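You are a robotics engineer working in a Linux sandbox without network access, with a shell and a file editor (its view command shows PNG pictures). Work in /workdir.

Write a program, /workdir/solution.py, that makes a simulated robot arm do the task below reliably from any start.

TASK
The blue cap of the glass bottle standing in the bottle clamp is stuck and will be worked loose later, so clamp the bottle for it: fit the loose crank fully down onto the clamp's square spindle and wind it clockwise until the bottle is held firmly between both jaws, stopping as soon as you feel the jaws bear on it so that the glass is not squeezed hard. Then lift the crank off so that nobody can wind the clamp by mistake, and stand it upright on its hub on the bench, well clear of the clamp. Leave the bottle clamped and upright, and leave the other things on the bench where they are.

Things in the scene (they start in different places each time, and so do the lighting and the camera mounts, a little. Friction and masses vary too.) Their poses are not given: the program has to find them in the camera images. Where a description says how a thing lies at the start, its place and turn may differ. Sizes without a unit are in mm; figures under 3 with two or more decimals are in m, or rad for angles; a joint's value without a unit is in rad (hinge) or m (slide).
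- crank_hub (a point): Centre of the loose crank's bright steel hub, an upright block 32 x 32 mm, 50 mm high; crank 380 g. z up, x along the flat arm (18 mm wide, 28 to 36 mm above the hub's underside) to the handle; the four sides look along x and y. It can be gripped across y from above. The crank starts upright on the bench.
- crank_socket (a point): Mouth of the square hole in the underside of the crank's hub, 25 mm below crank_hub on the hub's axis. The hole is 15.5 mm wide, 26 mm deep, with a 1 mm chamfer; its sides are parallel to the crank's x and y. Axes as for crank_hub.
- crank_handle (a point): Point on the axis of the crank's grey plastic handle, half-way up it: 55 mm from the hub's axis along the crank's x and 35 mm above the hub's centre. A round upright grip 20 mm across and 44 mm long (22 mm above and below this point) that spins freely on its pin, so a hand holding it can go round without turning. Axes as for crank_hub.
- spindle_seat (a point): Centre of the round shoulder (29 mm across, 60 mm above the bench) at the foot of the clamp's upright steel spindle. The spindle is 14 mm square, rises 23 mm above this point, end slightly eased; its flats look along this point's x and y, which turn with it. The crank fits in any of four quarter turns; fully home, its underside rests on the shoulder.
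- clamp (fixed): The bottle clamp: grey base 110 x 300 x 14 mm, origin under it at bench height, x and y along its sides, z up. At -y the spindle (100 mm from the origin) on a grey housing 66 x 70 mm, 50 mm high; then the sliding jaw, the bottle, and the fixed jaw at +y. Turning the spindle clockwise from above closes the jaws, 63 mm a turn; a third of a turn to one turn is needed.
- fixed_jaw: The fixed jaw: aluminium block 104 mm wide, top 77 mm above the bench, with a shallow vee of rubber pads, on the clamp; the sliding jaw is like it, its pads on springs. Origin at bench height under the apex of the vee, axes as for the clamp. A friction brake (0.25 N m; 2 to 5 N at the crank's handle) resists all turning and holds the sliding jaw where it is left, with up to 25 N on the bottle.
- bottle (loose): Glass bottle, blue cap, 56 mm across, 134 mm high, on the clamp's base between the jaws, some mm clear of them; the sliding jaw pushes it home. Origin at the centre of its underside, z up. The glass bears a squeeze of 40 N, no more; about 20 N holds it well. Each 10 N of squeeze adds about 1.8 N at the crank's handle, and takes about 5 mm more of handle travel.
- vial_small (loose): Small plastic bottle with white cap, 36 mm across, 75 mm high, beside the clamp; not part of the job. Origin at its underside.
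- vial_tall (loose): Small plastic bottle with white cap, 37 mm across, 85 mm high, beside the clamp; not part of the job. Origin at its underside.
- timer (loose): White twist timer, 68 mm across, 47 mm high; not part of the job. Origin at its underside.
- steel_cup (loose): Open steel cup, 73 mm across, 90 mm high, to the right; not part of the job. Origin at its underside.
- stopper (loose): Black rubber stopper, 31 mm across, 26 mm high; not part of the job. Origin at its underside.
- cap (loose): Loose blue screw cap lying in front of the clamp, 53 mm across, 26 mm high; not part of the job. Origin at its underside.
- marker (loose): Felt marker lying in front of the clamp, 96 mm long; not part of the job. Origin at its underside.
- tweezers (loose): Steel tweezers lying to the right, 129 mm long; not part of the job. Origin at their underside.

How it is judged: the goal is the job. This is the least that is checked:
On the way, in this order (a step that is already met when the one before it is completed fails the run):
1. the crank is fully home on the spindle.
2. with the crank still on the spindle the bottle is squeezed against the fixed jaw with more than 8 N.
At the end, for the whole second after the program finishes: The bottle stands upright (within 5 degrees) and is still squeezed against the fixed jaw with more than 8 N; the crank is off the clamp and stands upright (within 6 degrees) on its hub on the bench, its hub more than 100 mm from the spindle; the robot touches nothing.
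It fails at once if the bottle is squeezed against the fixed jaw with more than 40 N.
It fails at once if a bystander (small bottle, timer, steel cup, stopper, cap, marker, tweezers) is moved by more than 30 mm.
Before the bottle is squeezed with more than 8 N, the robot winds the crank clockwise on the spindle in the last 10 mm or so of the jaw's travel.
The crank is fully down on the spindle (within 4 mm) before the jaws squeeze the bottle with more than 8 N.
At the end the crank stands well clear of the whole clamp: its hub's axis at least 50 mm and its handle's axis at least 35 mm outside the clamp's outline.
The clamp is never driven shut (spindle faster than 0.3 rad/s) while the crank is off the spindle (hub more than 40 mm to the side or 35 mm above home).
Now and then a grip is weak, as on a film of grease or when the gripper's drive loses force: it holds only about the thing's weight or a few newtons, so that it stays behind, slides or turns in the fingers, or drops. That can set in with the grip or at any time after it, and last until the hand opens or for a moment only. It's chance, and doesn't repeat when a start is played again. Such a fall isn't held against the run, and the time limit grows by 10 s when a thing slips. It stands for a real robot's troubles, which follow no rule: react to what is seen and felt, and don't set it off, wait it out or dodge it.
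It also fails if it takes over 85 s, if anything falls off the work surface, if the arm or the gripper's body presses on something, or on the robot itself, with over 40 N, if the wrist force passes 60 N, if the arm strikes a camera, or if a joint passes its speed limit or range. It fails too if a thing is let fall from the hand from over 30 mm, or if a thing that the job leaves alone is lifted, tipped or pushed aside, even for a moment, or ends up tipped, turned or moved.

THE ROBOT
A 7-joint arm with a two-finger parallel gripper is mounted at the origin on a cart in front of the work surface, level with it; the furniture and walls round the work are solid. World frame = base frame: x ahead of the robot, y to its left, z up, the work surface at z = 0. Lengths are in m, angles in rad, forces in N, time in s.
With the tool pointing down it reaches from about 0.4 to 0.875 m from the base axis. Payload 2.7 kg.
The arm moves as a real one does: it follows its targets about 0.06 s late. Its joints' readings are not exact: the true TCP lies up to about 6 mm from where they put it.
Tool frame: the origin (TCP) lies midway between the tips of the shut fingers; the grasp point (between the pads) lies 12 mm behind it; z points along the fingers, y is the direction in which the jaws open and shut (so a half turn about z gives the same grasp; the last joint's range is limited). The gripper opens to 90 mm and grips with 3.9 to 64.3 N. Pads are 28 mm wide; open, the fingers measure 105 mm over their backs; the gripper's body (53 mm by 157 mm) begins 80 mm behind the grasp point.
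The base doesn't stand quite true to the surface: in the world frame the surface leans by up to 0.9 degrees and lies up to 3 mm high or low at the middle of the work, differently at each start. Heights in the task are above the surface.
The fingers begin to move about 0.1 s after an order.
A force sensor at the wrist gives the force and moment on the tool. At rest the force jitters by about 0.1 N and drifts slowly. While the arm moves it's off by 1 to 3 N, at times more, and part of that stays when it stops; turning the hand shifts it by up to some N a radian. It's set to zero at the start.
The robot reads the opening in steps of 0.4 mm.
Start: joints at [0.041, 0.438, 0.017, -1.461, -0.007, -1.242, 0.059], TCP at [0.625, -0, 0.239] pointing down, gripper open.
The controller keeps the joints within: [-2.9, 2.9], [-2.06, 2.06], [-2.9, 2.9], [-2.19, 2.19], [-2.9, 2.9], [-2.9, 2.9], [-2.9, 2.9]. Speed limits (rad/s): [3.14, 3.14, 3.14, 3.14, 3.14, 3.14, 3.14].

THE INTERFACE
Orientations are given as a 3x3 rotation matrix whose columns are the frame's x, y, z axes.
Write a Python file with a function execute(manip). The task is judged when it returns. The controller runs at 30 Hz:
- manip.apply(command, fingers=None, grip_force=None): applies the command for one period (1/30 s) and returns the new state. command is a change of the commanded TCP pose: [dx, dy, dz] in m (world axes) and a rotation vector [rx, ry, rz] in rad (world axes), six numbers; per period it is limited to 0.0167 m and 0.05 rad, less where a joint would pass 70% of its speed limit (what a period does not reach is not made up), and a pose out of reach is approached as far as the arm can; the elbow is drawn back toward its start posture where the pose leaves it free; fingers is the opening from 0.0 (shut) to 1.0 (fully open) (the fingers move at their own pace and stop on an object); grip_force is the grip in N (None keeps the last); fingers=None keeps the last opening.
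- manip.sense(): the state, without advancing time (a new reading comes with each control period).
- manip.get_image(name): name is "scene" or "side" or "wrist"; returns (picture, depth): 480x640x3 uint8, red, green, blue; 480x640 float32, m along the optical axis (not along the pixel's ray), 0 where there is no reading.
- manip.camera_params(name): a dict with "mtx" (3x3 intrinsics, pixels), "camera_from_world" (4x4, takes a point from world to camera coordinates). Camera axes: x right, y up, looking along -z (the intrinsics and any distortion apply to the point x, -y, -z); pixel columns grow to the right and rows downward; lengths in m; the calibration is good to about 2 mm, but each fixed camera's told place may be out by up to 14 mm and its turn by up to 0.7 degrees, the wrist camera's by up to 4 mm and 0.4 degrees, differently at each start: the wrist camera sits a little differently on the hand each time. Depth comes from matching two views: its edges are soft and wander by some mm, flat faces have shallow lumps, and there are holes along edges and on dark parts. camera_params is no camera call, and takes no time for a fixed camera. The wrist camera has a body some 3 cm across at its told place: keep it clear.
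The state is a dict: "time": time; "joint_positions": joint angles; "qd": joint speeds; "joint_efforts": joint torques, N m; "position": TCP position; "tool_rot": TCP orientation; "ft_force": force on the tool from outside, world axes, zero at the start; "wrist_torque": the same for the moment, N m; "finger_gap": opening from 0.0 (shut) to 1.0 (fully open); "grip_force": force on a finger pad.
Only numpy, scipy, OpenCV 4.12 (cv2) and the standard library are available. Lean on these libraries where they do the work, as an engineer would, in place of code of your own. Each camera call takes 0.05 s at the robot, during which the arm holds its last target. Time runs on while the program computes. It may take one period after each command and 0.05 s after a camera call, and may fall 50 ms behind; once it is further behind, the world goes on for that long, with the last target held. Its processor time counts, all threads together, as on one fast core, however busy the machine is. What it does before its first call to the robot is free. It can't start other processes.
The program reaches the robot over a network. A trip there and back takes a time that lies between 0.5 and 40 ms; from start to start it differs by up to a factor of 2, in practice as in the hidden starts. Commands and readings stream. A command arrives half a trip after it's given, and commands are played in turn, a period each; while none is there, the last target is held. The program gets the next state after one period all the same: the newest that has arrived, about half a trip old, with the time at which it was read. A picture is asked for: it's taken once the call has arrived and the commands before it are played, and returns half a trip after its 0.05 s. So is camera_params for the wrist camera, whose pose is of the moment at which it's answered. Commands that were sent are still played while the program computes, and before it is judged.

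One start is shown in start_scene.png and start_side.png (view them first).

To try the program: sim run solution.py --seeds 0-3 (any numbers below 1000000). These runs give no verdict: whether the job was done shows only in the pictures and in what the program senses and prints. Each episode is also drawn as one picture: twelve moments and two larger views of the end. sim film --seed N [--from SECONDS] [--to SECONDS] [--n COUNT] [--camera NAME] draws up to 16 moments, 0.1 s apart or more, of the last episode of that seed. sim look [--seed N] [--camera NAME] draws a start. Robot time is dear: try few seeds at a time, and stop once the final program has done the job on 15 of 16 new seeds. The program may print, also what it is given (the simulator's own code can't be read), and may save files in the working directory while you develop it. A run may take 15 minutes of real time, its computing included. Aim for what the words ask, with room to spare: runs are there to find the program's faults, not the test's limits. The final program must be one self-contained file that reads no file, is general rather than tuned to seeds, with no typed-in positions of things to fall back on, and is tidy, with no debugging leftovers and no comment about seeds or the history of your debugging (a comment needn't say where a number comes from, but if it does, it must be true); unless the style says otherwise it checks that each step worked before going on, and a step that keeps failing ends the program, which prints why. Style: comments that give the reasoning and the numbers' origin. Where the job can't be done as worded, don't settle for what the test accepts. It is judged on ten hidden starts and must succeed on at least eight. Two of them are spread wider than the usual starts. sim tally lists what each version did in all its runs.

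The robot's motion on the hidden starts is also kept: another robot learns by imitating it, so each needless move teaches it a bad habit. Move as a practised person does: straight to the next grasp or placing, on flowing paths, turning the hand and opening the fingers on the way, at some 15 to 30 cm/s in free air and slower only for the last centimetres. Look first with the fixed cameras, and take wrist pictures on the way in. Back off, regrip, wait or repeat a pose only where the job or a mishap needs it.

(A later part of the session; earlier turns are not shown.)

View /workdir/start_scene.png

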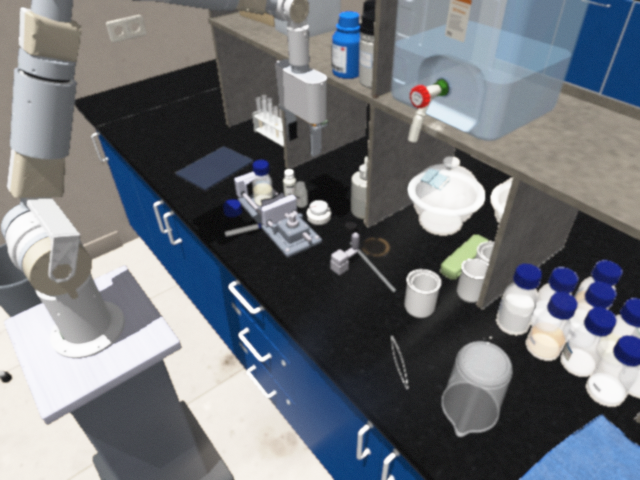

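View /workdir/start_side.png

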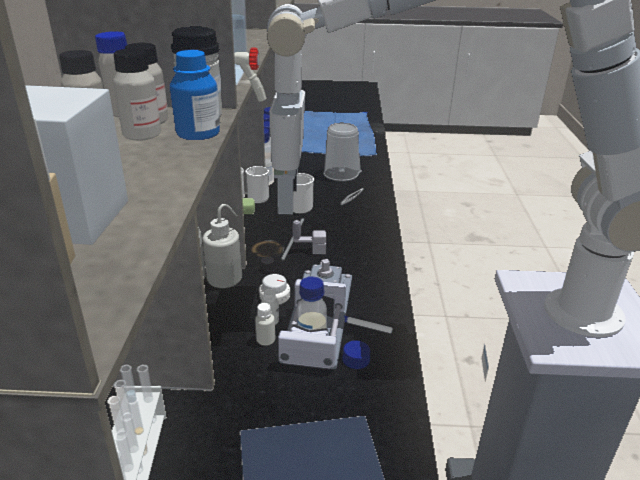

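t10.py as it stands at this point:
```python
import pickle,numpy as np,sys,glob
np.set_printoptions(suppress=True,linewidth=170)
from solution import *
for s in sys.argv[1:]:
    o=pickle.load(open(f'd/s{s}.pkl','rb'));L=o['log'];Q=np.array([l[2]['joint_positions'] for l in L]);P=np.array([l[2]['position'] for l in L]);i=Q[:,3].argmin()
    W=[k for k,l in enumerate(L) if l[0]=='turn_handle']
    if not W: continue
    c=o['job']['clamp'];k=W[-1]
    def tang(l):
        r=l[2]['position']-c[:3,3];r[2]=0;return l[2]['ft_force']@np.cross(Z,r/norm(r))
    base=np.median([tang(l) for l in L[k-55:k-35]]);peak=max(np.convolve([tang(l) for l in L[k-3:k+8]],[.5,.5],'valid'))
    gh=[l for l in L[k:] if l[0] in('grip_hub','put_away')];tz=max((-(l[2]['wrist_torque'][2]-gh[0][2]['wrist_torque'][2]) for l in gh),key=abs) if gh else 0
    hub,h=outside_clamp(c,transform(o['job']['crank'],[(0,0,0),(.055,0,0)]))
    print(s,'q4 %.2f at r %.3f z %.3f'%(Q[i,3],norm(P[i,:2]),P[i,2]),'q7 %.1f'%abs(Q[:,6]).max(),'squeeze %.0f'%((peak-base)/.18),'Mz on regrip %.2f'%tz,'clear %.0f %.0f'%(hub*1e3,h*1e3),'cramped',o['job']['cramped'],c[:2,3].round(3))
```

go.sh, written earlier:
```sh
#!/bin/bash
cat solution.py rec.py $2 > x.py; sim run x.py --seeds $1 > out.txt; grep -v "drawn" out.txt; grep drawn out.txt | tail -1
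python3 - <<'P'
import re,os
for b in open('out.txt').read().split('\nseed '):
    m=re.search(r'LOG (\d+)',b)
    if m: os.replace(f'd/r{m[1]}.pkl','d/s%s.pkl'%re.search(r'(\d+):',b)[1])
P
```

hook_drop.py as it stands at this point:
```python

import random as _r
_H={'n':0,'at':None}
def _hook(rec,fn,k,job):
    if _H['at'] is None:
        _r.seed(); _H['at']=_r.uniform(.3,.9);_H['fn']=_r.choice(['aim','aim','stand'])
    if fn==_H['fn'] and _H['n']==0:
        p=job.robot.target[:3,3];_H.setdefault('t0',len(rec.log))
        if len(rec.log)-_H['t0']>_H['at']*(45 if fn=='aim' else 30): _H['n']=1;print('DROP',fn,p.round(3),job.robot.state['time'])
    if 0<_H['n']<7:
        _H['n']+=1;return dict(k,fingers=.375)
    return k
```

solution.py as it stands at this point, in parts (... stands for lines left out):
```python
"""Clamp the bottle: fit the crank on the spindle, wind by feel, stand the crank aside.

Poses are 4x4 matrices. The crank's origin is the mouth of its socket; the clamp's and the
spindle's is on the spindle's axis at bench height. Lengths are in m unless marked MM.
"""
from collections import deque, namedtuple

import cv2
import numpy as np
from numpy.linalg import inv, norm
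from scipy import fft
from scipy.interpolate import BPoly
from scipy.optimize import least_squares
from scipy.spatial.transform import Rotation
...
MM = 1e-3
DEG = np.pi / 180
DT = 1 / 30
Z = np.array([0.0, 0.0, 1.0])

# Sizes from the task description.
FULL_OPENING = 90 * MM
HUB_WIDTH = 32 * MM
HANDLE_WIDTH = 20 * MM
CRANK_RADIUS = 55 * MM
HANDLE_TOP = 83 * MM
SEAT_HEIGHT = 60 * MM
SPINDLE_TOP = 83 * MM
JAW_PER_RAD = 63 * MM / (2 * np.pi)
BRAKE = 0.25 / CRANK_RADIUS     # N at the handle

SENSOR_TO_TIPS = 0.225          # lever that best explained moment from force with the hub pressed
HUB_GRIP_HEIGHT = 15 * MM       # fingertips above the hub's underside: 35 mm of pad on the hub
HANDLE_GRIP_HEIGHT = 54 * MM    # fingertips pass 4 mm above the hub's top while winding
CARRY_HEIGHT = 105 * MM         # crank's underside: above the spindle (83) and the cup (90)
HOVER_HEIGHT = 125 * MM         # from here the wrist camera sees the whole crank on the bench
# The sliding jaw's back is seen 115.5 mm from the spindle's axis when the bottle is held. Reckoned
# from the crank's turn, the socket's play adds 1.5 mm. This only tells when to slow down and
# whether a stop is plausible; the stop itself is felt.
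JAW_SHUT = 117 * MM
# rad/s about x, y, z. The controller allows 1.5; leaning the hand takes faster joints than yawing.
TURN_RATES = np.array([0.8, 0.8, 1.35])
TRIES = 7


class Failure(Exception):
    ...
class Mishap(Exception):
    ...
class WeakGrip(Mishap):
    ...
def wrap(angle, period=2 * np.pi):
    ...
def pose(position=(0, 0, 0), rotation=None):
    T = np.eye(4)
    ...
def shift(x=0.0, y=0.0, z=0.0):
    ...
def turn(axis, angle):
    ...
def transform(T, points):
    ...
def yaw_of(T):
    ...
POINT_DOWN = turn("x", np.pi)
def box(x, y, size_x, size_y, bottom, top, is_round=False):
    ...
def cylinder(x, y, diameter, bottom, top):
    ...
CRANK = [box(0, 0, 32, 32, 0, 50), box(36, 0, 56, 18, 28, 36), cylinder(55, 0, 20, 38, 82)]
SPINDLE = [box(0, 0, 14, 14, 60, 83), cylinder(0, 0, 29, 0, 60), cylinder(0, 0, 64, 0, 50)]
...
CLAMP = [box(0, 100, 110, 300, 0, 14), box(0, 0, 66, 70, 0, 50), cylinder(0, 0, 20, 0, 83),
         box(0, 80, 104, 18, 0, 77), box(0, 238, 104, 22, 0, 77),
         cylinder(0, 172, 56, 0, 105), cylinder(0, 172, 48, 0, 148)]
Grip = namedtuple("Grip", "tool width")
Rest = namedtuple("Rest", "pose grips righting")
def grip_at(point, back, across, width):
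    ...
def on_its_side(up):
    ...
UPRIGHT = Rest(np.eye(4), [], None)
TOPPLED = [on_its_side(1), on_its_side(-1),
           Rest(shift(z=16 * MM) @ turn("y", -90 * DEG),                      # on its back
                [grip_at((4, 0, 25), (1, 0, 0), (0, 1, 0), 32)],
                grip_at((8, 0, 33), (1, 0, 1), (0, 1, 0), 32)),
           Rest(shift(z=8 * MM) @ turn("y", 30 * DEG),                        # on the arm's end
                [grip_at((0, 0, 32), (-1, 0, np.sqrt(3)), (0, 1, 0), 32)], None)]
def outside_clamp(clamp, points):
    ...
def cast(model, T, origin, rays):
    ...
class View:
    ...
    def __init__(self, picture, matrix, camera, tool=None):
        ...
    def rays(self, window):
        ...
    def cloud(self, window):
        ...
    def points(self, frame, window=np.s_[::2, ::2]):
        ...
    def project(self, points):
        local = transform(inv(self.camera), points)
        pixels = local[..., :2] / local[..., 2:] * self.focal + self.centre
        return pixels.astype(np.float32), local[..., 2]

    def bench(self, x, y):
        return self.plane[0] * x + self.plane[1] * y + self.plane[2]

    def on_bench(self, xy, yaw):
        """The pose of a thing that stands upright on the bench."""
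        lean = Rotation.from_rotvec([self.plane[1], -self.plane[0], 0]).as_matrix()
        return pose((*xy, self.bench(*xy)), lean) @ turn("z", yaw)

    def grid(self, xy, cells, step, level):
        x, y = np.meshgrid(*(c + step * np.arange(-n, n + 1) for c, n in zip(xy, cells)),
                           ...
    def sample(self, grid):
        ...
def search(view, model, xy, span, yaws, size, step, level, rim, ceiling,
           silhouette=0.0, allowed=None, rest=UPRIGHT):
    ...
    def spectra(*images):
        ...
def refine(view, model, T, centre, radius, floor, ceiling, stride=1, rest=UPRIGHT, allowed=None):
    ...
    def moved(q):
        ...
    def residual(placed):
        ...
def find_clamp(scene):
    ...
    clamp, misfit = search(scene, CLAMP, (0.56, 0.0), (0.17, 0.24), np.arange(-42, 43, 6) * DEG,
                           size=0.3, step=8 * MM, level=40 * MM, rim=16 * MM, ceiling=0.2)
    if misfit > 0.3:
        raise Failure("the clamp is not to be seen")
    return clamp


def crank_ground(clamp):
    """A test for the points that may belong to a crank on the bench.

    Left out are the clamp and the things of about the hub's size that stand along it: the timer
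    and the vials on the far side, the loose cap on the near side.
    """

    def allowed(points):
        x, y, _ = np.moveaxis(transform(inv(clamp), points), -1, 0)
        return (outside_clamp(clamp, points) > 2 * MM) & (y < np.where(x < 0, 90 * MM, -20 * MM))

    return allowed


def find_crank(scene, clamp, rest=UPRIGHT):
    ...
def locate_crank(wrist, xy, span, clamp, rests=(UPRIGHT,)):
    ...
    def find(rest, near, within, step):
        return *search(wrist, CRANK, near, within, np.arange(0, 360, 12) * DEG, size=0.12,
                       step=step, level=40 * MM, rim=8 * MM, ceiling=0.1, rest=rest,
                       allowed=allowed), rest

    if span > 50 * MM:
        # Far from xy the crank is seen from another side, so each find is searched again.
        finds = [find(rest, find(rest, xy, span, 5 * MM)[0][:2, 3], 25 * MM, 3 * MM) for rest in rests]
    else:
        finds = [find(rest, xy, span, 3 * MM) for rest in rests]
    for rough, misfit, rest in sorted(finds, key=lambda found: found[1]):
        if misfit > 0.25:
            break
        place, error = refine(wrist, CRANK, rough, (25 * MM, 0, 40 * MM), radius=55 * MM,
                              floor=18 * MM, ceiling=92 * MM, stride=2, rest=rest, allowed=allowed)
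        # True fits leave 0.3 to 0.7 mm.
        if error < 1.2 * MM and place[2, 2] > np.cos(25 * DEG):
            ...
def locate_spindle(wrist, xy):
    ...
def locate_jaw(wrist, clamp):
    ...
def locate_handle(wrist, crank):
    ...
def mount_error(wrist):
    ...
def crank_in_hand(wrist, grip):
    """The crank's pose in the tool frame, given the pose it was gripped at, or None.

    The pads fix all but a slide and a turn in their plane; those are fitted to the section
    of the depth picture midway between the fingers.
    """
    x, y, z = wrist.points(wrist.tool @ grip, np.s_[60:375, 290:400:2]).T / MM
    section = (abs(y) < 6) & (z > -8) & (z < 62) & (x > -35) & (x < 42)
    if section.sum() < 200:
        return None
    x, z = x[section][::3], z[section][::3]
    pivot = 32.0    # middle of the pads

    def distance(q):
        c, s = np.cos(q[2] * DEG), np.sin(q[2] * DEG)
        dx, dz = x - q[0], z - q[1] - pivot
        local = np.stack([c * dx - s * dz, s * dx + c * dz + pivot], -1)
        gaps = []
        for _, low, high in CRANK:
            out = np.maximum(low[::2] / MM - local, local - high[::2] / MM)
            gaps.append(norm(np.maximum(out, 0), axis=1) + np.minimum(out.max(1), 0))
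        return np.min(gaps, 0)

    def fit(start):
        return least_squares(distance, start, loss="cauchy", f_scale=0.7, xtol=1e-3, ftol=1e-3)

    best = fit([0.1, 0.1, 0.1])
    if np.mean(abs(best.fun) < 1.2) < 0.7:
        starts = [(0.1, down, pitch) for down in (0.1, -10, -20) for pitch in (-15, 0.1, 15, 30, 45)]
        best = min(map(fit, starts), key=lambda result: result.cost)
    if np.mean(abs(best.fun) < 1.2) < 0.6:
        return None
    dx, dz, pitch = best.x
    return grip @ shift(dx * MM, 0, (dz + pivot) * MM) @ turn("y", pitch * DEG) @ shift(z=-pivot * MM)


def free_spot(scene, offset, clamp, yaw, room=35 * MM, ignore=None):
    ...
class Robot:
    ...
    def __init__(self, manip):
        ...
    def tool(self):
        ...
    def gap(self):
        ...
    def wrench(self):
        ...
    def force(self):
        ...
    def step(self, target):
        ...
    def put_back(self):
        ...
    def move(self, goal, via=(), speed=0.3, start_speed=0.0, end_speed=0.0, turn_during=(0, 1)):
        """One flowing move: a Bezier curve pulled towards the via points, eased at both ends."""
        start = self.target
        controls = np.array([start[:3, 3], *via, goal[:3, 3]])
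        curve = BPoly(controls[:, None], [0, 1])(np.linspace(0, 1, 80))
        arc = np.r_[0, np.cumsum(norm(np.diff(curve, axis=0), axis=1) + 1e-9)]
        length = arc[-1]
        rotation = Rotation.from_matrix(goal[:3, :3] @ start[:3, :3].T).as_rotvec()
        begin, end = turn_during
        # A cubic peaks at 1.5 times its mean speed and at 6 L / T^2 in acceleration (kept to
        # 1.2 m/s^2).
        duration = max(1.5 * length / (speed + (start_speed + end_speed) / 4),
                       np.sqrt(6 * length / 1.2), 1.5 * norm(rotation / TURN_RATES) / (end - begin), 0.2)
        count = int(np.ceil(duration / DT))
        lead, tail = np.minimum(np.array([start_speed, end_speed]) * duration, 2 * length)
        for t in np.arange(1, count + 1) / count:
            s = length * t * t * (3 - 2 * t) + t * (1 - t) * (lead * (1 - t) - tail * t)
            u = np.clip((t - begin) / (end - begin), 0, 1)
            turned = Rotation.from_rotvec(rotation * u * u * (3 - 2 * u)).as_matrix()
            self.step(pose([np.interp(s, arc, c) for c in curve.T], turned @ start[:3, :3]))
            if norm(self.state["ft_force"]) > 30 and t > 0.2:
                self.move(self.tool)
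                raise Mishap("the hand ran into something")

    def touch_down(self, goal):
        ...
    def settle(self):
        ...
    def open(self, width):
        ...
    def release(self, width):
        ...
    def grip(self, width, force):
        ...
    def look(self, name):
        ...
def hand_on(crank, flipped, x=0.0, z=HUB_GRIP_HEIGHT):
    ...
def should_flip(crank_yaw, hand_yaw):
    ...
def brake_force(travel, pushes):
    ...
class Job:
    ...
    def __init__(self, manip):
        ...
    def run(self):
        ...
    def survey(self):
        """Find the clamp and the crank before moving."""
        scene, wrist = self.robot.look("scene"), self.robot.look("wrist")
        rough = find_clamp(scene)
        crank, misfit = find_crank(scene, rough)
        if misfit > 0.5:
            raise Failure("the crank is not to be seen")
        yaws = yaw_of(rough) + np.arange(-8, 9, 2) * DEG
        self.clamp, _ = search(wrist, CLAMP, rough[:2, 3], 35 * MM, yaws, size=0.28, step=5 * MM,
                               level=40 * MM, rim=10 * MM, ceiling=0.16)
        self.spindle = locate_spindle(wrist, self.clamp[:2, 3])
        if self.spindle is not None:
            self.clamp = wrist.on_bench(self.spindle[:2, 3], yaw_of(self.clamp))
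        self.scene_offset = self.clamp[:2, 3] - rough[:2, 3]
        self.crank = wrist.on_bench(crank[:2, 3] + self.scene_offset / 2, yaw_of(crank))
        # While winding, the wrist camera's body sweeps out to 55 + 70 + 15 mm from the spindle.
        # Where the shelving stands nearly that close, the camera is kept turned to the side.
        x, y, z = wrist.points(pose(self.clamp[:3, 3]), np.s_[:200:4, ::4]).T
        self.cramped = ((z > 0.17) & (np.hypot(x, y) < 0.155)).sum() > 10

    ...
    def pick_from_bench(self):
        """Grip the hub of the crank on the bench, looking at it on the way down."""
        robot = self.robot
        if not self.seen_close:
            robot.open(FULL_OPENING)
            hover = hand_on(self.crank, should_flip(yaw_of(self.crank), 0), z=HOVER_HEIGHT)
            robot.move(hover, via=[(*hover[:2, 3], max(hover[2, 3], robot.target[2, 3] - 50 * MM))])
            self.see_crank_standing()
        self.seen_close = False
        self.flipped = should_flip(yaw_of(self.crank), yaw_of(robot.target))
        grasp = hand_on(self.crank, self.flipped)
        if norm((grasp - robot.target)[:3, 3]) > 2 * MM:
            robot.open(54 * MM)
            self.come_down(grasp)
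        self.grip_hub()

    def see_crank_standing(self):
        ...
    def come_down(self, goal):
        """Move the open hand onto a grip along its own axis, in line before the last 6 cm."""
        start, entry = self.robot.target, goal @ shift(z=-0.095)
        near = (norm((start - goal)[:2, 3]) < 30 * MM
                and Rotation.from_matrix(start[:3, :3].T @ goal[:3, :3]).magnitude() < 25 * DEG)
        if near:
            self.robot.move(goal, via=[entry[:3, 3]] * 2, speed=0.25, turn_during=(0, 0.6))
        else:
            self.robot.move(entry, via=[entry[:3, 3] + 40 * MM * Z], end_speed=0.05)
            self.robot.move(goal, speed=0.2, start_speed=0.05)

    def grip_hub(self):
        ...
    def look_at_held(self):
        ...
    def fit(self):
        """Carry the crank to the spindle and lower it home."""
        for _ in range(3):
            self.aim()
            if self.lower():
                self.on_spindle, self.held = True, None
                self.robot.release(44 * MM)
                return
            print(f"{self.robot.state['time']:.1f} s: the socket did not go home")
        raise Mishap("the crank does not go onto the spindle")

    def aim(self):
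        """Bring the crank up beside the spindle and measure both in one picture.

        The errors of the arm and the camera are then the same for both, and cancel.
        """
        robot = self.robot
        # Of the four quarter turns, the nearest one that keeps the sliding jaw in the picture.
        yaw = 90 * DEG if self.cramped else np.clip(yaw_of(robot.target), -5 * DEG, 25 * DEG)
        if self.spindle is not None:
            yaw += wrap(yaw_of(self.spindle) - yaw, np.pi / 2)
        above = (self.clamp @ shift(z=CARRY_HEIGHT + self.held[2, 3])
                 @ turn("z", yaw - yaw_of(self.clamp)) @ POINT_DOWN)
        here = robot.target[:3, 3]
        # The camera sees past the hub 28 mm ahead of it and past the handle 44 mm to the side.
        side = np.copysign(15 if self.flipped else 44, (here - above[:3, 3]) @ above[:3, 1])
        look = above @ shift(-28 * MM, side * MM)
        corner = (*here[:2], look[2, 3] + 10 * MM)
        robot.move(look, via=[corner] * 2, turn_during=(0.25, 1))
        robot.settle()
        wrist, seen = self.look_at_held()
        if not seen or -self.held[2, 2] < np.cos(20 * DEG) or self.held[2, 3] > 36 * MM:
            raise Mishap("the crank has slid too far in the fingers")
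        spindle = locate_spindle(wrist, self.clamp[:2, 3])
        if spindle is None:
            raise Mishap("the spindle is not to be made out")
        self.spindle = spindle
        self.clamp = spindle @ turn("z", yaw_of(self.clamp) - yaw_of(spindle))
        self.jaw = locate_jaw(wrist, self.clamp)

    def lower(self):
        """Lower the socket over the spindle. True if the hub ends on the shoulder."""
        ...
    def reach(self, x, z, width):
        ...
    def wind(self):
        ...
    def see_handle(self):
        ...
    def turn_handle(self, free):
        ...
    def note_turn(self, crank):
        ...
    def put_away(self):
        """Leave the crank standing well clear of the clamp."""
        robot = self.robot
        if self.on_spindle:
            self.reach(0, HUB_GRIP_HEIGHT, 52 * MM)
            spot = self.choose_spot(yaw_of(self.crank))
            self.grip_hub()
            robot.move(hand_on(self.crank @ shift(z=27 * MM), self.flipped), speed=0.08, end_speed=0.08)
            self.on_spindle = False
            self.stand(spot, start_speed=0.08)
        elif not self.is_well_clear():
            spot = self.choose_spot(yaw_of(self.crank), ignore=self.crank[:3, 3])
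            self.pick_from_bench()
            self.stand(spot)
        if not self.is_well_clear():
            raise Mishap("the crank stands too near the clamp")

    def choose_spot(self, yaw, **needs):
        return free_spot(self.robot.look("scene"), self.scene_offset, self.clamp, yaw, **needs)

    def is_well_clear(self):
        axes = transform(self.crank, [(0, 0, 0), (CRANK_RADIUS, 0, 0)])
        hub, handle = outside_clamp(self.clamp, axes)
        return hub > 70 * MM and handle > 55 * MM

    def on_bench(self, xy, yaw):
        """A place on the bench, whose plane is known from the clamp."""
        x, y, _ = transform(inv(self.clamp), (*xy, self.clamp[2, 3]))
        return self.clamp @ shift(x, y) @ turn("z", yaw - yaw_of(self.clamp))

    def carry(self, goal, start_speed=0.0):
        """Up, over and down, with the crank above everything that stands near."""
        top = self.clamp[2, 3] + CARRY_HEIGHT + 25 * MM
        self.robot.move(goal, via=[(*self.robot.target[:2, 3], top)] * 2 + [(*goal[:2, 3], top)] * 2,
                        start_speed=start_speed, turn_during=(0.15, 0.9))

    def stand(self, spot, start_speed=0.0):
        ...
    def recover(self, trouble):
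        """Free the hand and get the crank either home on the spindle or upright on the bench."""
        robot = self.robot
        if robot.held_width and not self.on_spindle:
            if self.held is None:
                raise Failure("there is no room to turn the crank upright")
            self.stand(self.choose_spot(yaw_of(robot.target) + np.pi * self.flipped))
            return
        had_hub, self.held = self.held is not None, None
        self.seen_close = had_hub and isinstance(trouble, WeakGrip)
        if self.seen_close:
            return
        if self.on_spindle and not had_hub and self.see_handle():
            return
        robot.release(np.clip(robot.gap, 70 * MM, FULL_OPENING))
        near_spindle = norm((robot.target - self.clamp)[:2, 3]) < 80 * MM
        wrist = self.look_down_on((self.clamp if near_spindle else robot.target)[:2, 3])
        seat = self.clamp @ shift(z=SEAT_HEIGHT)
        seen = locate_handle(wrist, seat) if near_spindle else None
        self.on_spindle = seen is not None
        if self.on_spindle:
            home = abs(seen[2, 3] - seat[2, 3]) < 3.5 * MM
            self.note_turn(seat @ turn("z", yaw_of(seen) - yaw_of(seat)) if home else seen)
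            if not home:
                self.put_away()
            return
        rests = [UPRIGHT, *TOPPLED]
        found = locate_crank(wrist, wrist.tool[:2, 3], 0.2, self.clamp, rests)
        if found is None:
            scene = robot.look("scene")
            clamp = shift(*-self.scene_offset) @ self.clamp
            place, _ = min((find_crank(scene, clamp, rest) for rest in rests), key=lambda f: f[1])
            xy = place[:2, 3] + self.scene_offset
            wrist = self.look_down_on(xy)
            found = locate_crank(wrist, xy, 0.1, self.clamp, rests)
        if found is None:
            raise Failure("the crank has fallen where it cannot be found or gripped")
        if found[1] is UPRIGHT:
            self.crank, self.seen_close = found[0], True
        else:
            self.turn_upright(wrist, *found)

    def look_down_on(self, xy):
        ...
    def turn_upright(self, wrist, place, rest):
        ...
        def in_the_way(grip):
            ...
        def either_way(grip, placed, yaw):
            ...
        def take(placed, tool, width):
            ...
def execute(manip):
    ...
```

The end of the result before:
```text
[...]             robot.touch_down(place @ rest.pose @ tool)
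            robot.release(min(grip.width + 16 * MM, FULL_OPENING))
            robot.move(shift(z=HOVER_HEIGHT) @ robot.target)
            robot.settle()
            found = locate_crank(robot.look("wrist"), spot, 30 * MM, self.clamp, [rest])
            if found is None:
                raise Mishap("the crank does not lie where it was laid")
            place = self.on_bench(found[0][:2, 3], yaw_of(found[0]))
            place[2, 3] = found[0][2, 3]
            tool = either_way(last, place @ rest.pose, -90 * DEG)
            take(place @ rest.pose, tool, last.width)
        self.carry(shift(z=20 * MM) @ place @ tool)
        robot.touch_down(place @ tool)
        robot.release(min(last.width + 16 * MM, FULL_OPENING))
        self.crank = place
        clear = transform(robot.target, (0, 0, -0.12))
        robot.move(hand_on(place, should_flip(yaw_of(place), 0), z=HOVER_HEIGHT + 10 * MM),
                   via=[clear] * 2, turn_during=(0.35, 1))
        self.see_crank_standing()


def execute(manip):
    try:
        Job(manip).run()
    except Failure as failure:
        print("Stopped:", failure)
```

```bash
cd /workdir; python3 - <<'E'
s=open('solution.py').read()
def rep(a,b):
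    global s
    assert s.count(a)==1,(s.count(a),a)
    s=s.replace(a,b)
rep('''HANDLE_TOP = 83 * MM
''','''HANDLE_TOP = 82 * MM
''')
rep('''# The sliding jaw's back is seen 115.5 mm from the spindle's axis when the bottle is held. Reckoned
# from the crank's turn, the socket's play adds 1.5 mm. This only tells when to slow down and
# whether a stop is plausible; the stop itself is felt.''','''# With the bottle held, the sliding jaw's back is seen about 115.5 mm from the spindle's axis;
# reckoned from the crank's turn, the socket's play adds 1.5 mm. This only tells when to slow
# down and whether a stop is plausible; the stop itself is felt.''')
rep('''        finds = [find(rest, find(rest, xy, span, 5 * MM)[0][:2, 3], 25 * MM, 3 * MM) for rest in rests]
''','''        finds = [find(rest, xy, span, 5 * MM) for rest in rests]
        finds = [find(rest, rough[:2, 3], 25 * MM, 3 * MM) for rough, _, rest in finds]
''')
rep('''        starts = [(0.1, down, pitch) for down in (0.1, -10, -20) for pitch in (-15, 0.1, 15, 30, 45)]
''','''        starts = product([0.1], [0.1, -10, -20], [-15, 0.1, 15, 30, 45])
''')
rep("from collections import deque, namedtuple\n","from collections import deque, namedtuple\nfrom itertools import product\n")
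rep('''    dx, dz, pitch = best.x
    return grip @ shift(dx * MM, 0, (dz + pivot) * MM) @ turn("y", pitch * DEG) @ shift(z=-pivot * MM)''','''    dx, dz, pitch = best.x * (MM, MM, DEG)
    return grip @ shift(dx, 0, dz + pivot * MM) @ turn("y", pitch) @ shift(z=-pivot * MM)''')
rep('''                       np.sqrt(6 * length / 1.2), 1.5 * norm(rotation / TURN_RATES) / (end - begin), 0.2)''','''                       np.sqrt(6 * length / 1.2),
                       1.5 * norm(rotation / TURN_RATES) / (end - begin), 0.2)''')
rep('''            robot.move(hand_on(self.crank @ shift(z=27 * MM), self.flipped), speed=0.08, end_speed=0.08)
            self.on_spindle = False
            self.stand(spot, start_speed=0.08)''','''            # Straight up for the spindle's 23 mm, and more in case the hub slides in the pads.
            lifted = hand_on(self.crank @ shift(z=38 * MM), self.flipped)
            robot.move(lifted, speed=0.1, end_speed=0.1)
            self.on_spindle = False
            self.stand(spot, start_speed=0.1)''')
rep('''        top = self.clamp[2, 3] + CARRY_HEIGHT + 25 * MM
        self.robot.move(goal, via=[(*self.robot.target[:2, 3], top)] * 2 + [(*goal[:2, 3], top)] * 2,
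                        start_speed=start_speed, turn_during=(0.15, 0.9))''','''        top = self.clamp[2, 3] + CARRY_HEIGHT + 30 * MM
        up, over = (*self.robot.target[:2, 3], top), (*goal[:2, 3], top)
        self.robot.move(goal, via=[up, up, over, over], start_speed=start_speed,
                        turn_during=(0.15, 0.9))''')
rep('''            home = abs(seen[2, 3] - seat[2, 3]) < 3.5 * MM
            self.note_turn(seat @ turn("z", yaw_of(seen) - yaw_of(seat)) if home else seen)
''','''            home = abs(seen[2, 3] - seat[2, 3]) < 3.5 * MM
            self.crank = seat @ turn("z", yaw_of(seen) - yaw_of(seat)) if home else seen
            self.jaw = locate_jaw(wrist, self.clamp)
''')
rep('''            robot.open(FULL_OPENING)
            hover = hand_on(self.crank, should_flip(yaw_of(self.crank), 0), z=HOVER_HEIGHT)
            robot.move(hover, via=[(*hover[:2, 3], max(hover[2, 3], robot.target[2, 3] - 50 * MM))])''','''            robot.open(72 * MM)
            hover = hand_on(self.crank, should_flip(yaw_of(self.crank), 0), z=HOVER_HEIGHT)
            corner = (*hover[:2, 3], max(hover[2, 3], robot.target[2, 3] - 50 * MM))
            robot.move(hover, via=[corner])''')
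rep('''            robot.open(54 * MM)
''','''            robot.open(48 * MM)     # 8 mm to spare on each side; the cup may stand close by
''')
rep('''            self.aim()
            if self.lower():''','''            if self.aim() and self.lower():''')
rep("the socket did not go home","the crank is not on the spindle yet")
rep('''        The errors of the arm and the camera are then the same for both, and cancel.
''','''        The errors of the arm and the camera are then the same for both, and cancel. False if
        the spindle is not where it was expected.
''')
rep('''            raise Mishap("the spindle is not to be made out")
''','''            self.clamp = locate_clamp(wrist, self.clamp, 60 * MM)
            return False
''')
rep('''        self.jaw = locate_jaw(wrist, self.clamp)

    def lower''','''        self.jaw = locate_jaw(wrist, self.clamp)
        return True

    def lower''')
rep('''        yaws = yaw_of(rough) + np.arange(-8, 9, 2) * DEG
        self.clamp, _ = search(wrist, CLAMP, rough[:2, 3], 35 * MM, yaws, size=0.28, step=5 * MM,
                               level=40 * MM, rim=10 * MM, ceiling=0.16)
''','''        self.clamp = locate_clamp(wrist, rough, 35 * MM)
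''')
rep('''def crank_ground(''','''def locate_clamp(wrist, rough, span):
    """The clamp from as much of it as a wrist picture shows, to about 5 mm."""
    yaws = yaw_of(rough) + np.arange(-8, 9, 2) * DEG
    return search(wrist, CLAMP, rough[:2, 3], span, yaws, size=0.28, step=5 * MM, level=40 * MM,
                  rim=10 * MM, ceiling=0.16)[0]


def crank_ground(''')
rep("True fits leave 0.3 to 0.7 mm.","True fits leave 0.3 to 0.9 mm.")
rep("error < 1.2 * MM and place","error < 1.25 * MM and place")
rep('''"""Move the open hand onto a grip along its own axis, in line before the last 6 cm."""''','''"""Move the open hand onto a grip, coming in along the hand's own axis."""''')
rep('''    def on_bench(self, xy, yaw):
        """A place on the bench, whose''','''    def on_bench(self, xy, yaw):
        """A place on the bench, whose''')
rep('''            if not home:
                self.put_away()
''','''            if not home:
                self.put_away()     # it is fitted afresh from the bench
''')
open('solution.py','w').write(s)
E
awk 'length>100{print FILENAME":"NR": "length}' solution.py; python3 -m pyflakes solution.py 2>&1 | head -3
sed -i "s/_r.choice(\['aim','aim','stand'\])/_r.choice(['aim','carry'])/" hook_drop.py;  ./go.sh 35-38 hook_drop.py | grep -v LOG; python3 t10.py 35 36 37 38
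```

```text
seed 35: ran (41.59 s, 0.53 s of it while the program computed)
  peaks (forces smoothed over 0.04 s; joint_speed as a share of its limit): {'wrist_N': 15.39, 'joint_speed': 0.66}
  printed:
    DROP aim [ 0.494 -0.15   0.122] 3.5167
    3.9 s: the crank slid out of the fingers
    The bottle is clamped and the crank stands clear of the clamp.
seed 36: ran (42.16 s, 0.55 s of it while the program computed)
  peaks (forces smoothed over 0.04 s; joint_speed as a share of its limit): {'wrist_N': 21.55, 'joint_speed': 0.61}
  printed:
    DROP aim [ 0.504 -0.129  0.123] 3.8417
    4.2 s: the crank slid out of the fingers
    The bottle is clamped and the crank stands clear of the clamp.
seed 37: ran (31.33 s, 0.57 s of it while the program computed)
  peaks (forces smoothed over 0.04 s; joint_speed as a share of its limit): {'wrist_N': 17.23, 'joint_speed': 0.42}
  printed:
    DROP carry [ 0.577 -0.197  0.088] 16.7667
    17.3 s: the crank slid out of the fingers
    The bottle is clamped and the crank stands clear of the clamp.
seed 38: ran (34.67 s, 0.47 s of it while the program computed)
  peaks (forces smoothed over 0.04 s; joint_speed as a share of its limit): {'wrist_N': 18.34, 'joint_speed': 0.4}
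  printed:
    DROP aim [ 0.532 -0.076  0.12 ] 4.4
    4.8 s: the crank slid out of the fingers
    29.2 s: the grip went weak
    The bottle is clamped and the crank stands clear of the clamp.
4 run
seed 38 drawn, picture: /workdir/pics/film_91_38.png
35 q4 -2.05 at r 0.553 z 0.113 q7 2.3 squeeze 24 Mz on regrip -0.05 clear 91 146 cramped False [ 0.549 -0.06 ]
36 q4 -1.97 at r 0.495 z 0.015 q7 2.3 squeeze 18 Mz on regrip -0.04 clear 91 83 cramped False [0.568 0.01 ]
37 q4 -2.00 at r 0.474 z 0.012 q7 1.5 squeeze 19 Mz on regrip -0.09 clear 126 103 cramped False [ 0.585 -0.058]
38 q4 -2.13 at r 0.460 z 0.022 q7 1.2 squeeze 19 Mz on regrip 0.03 clear 90 80 cramped False [ 0.57  -0.033]
```

```bash
cd /workdir; sim run solution.py --seeds 1000-1015
```

```text
seed 1000: ran (18.06 s, 0.11 s of it while the program computed)
  peaks (forces smoothed over 0.04 s; joint_speed as a share of its limit): {'wrist_N': 16.07, 'joint_speed': 0.28}
  printed:
    The bottle is clamped and the crank stands clear of the clamp.
seed 1001: ran (19.48 s, 0.13 s of it while the program computed)
  peaks (forces smoothed over 0.04 s; joint_speed as a share of its limit): {'wrist_N': 28.87, 'joint_speed': 0.28}
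  printed:
    The bottle is clamped and the crank stands clear of the clamp.
seed 1002: ran (18.35 s, 0.23 s of it while the program computed)
  peaks (forces smoothed over 0.04 s; joint_speed as a share of its limit): {'wrist_N': 21.16, 'joint_speed': 0.53}
  printed:
    The bottle is clamped and the crank stands clear of the clamp.
seed 1003: ran (20.89 s, 0.07 s of it while the program computed)
  peaks (forces smoothed over 0.04 s; joint_speed as a share of its limit): {'wrist_N': 14.73, 'joint_speed': 0.37}
  printed:
    The bottle is clamped and the crank stands clear of the clamp.
seed 1004: ran (19.41 s, 0.12 s of it while the program computed)
  peaks (forces smoothed over 0.04 s; joint_speed as a share of its limit): {'wrist_N': 29.54, 'joint_speed': 0.25}
  printed:
    The bottle is clamped and the crank stands clear of the clamp.
seed 1005: ran (18.57 s, 0.23 s of it while the program computed)
  peaks (forces smoothed over 0.04 s; joint_speed as a share of its limit): {'wrist_N': 15.21, 'joint_speed': 0.28}
  printed:
    The bottle is clamped and the crank stands clear of the clamp.
seed 1006: ran (20.73 s, 0.17 s of it while the program computed)
  peaks (forces smoothed over 0.04 s; joint_speed as a share of its limit): {'wrist_N': 16.73, 'joint_speed': 0.47}
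  printed:
    5.2 s: the crank is not on the spindle yet
    The bottle is clamped and the crank stands clear of the clamp.
seed 1007: ran (17.8 s, 0.15 s of it while the program computed)
  peaks (forces smoothed over 0.04 s; joint_speed as a share of its limit): {'wrist_N': 24.07, 'joint_speed': 0.38}
  printed:
    The bottle is clamped and the crank stands clear of the clamp.
seed 1008: ran (19.34 s, 0.16 s of it while the program computed)
  peaks (forces smoothed over 0.04 s; joint_speed as a share of its limit): {'wrist_N': 14.82, 'joint_speed': 0.25}
  printed:
    3.5 s: the grip went weak
    The bottle is clamped and the crank stands clear of the clamp.
seed 1009: ran (17.28 s, 0.14 s of it while the program computed)
  peaks (forces smoothed over 0.04 s; joint_speed as a share of its limit): {'wrist_N': 19.46, 'joint_speed': 0.23}
  printed:
    The bottle is clamped and the crank stands clear of the clamp.
seed 1010: ran (19.98 s, 0.13 s of it while the program computed)
  peaks (forces smoothed over 0.04 s; joint_speed as a share of its limit): {'wrist_N': 15.35, 'joint_speed': 0.38}
  printed:
    The bottle is clamped and the crank stands clear of the clamp.
seed 1011: ran (58.18 s, 0.07 s of it while the program computed)
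  peaks (forces smoothed over 0.04 s; joint_speed as a share of its limit): {'wrist_N': 25.87, 'joint_speed': 0.73}
  printed:
    4.8 s: the crank is not on the spindle yet
    5.6 s: the crank is not on the spindle yet
    6.4 s: the crank is not on the spindle yet
    6.4 s: the crank does not go onto the spindle
    11.9 s: the crank is not on the spindle yet
    12.6 s: the crank is not on the spindle yet
    13.2 s: the crank is not on the spindle yet
    13.2 s: the crank does not go onto the spindle
    18.5 s: the crank is not on the spindle yet
    19.1 s: the crank is not on the spindle yet
    20.0 s: the crank is not on the spindle yet
    20.0 s: the crank does not go onto the spindle
    26.3 s: the crank is not on the spindle yet
    27.1 s: the crank is not on the spindle yet
    27.8 s: the crank is not on the spindle yet
    27.8 s: the crank does not go onto the spindle
    35.8 s: the crank is not on the spindle yet
    36.5 s: the crank is not on the spindle yet
    37.3 s: the crank is not on the spindle yet
    37.3 s: the crank does not go onto the spindle
    45.4 s: the crank is not on the spindle yet
    46.2 s: the crank is not on the spindle yet
    47.1 s: the crank is not on the spindle yet
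    47.1 s: the crank does not go onto the spindle
    54.8 s: the crank is not on the spindle yet
    55.6 s: the crank is not on the spindle yet
    56.9 s: the crank is not on the spindle yet
    56.9 s: the crank does not go onto the spindle
    Stopped: 7 tries have failed
seed 1012: ran (25.07 s, 0.44 s of it while the program computed)
  peaks (forces smoothed over 0.04 s; joint_speed as a share of its limit): {'wrist_N': 27.71, 'joint_speed': 0.43}
  printed:
    9.5 s: the crank is not on the spindle yet
    The bottle is clamped and the crank stands clear of the clamp.
seed 1013: ran (17.49 s, 0.17 s of it while the program computed)
  peaks (forces smoothed over 0.04 s; joint_speed as a share of its limit): {'wrist_N': 18.04, 'joint_speed': 0.33}
  printed:
    The bottle is clamped and the crank stands clear of the clamp.
seed 1014: ran (18.01 s, 0.12 s of it while the program computed)
  peaks (forces smoothed over 0.04 s; joint_speed as a share of its limit): {'wrist_N': 29.06, 'joint_speed': 0.52}
  printed:
    The bottle is clamped and the crank stands clear of the clamp.
seed 1015: ran (18.93 s, 0.16 s of it while the program computed)
  peaks (forces smoothed over 0.04 s; joint_speed as a share of its limit): {'wrist_N': 30.62, 'joint_speed': 0.25}
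  printed:
    The bottle is clamped and the crank stands clear of the clamp.
seed 1000 drawn, picture: /workdir/pics/film_107_1000.png
seed 1001 drawn, picture: /workdir/pics/film_107_1001.png
seed 1002 drawn, picture: /workdir/pics/film_107_1002.png
seed 1003 drawn, picture: /workdir/pics/film_107_1003.png
seed 1004 drawn, picture: /workdir/pics/film_107_1004.png
seed 1005 drawn, picture: /workdir/pics/film_107_1005.png
seed 1006 drawn, picture: /workdir/pics/film_107_1006.png
seed 1007 drawn, picture: /workdir/pics/film_107_1007.png
seed 1008 drawn, picture: /workdir/pics/film_107_1008.png
seed 1009 drawn, picture: /workdir/pics/film_107_1009.png
seed 1010 drawn, picture: /workdir/pics/film_107_1010.png
seed 1011 drawn, picture: /workdir/pics/film_107_1011.png
seed 1012 drawn, picture: /workdir/pics/film_107_1012.png
seed 1013 drawn, picture: /workdir/pics/film_107_1013.png
seed 1014 drawn, picture: /workdir/pics/film_107_1014.png
seed 1015 drawn, picture: /workdir/pics/film_107_1015.png
16 run
```

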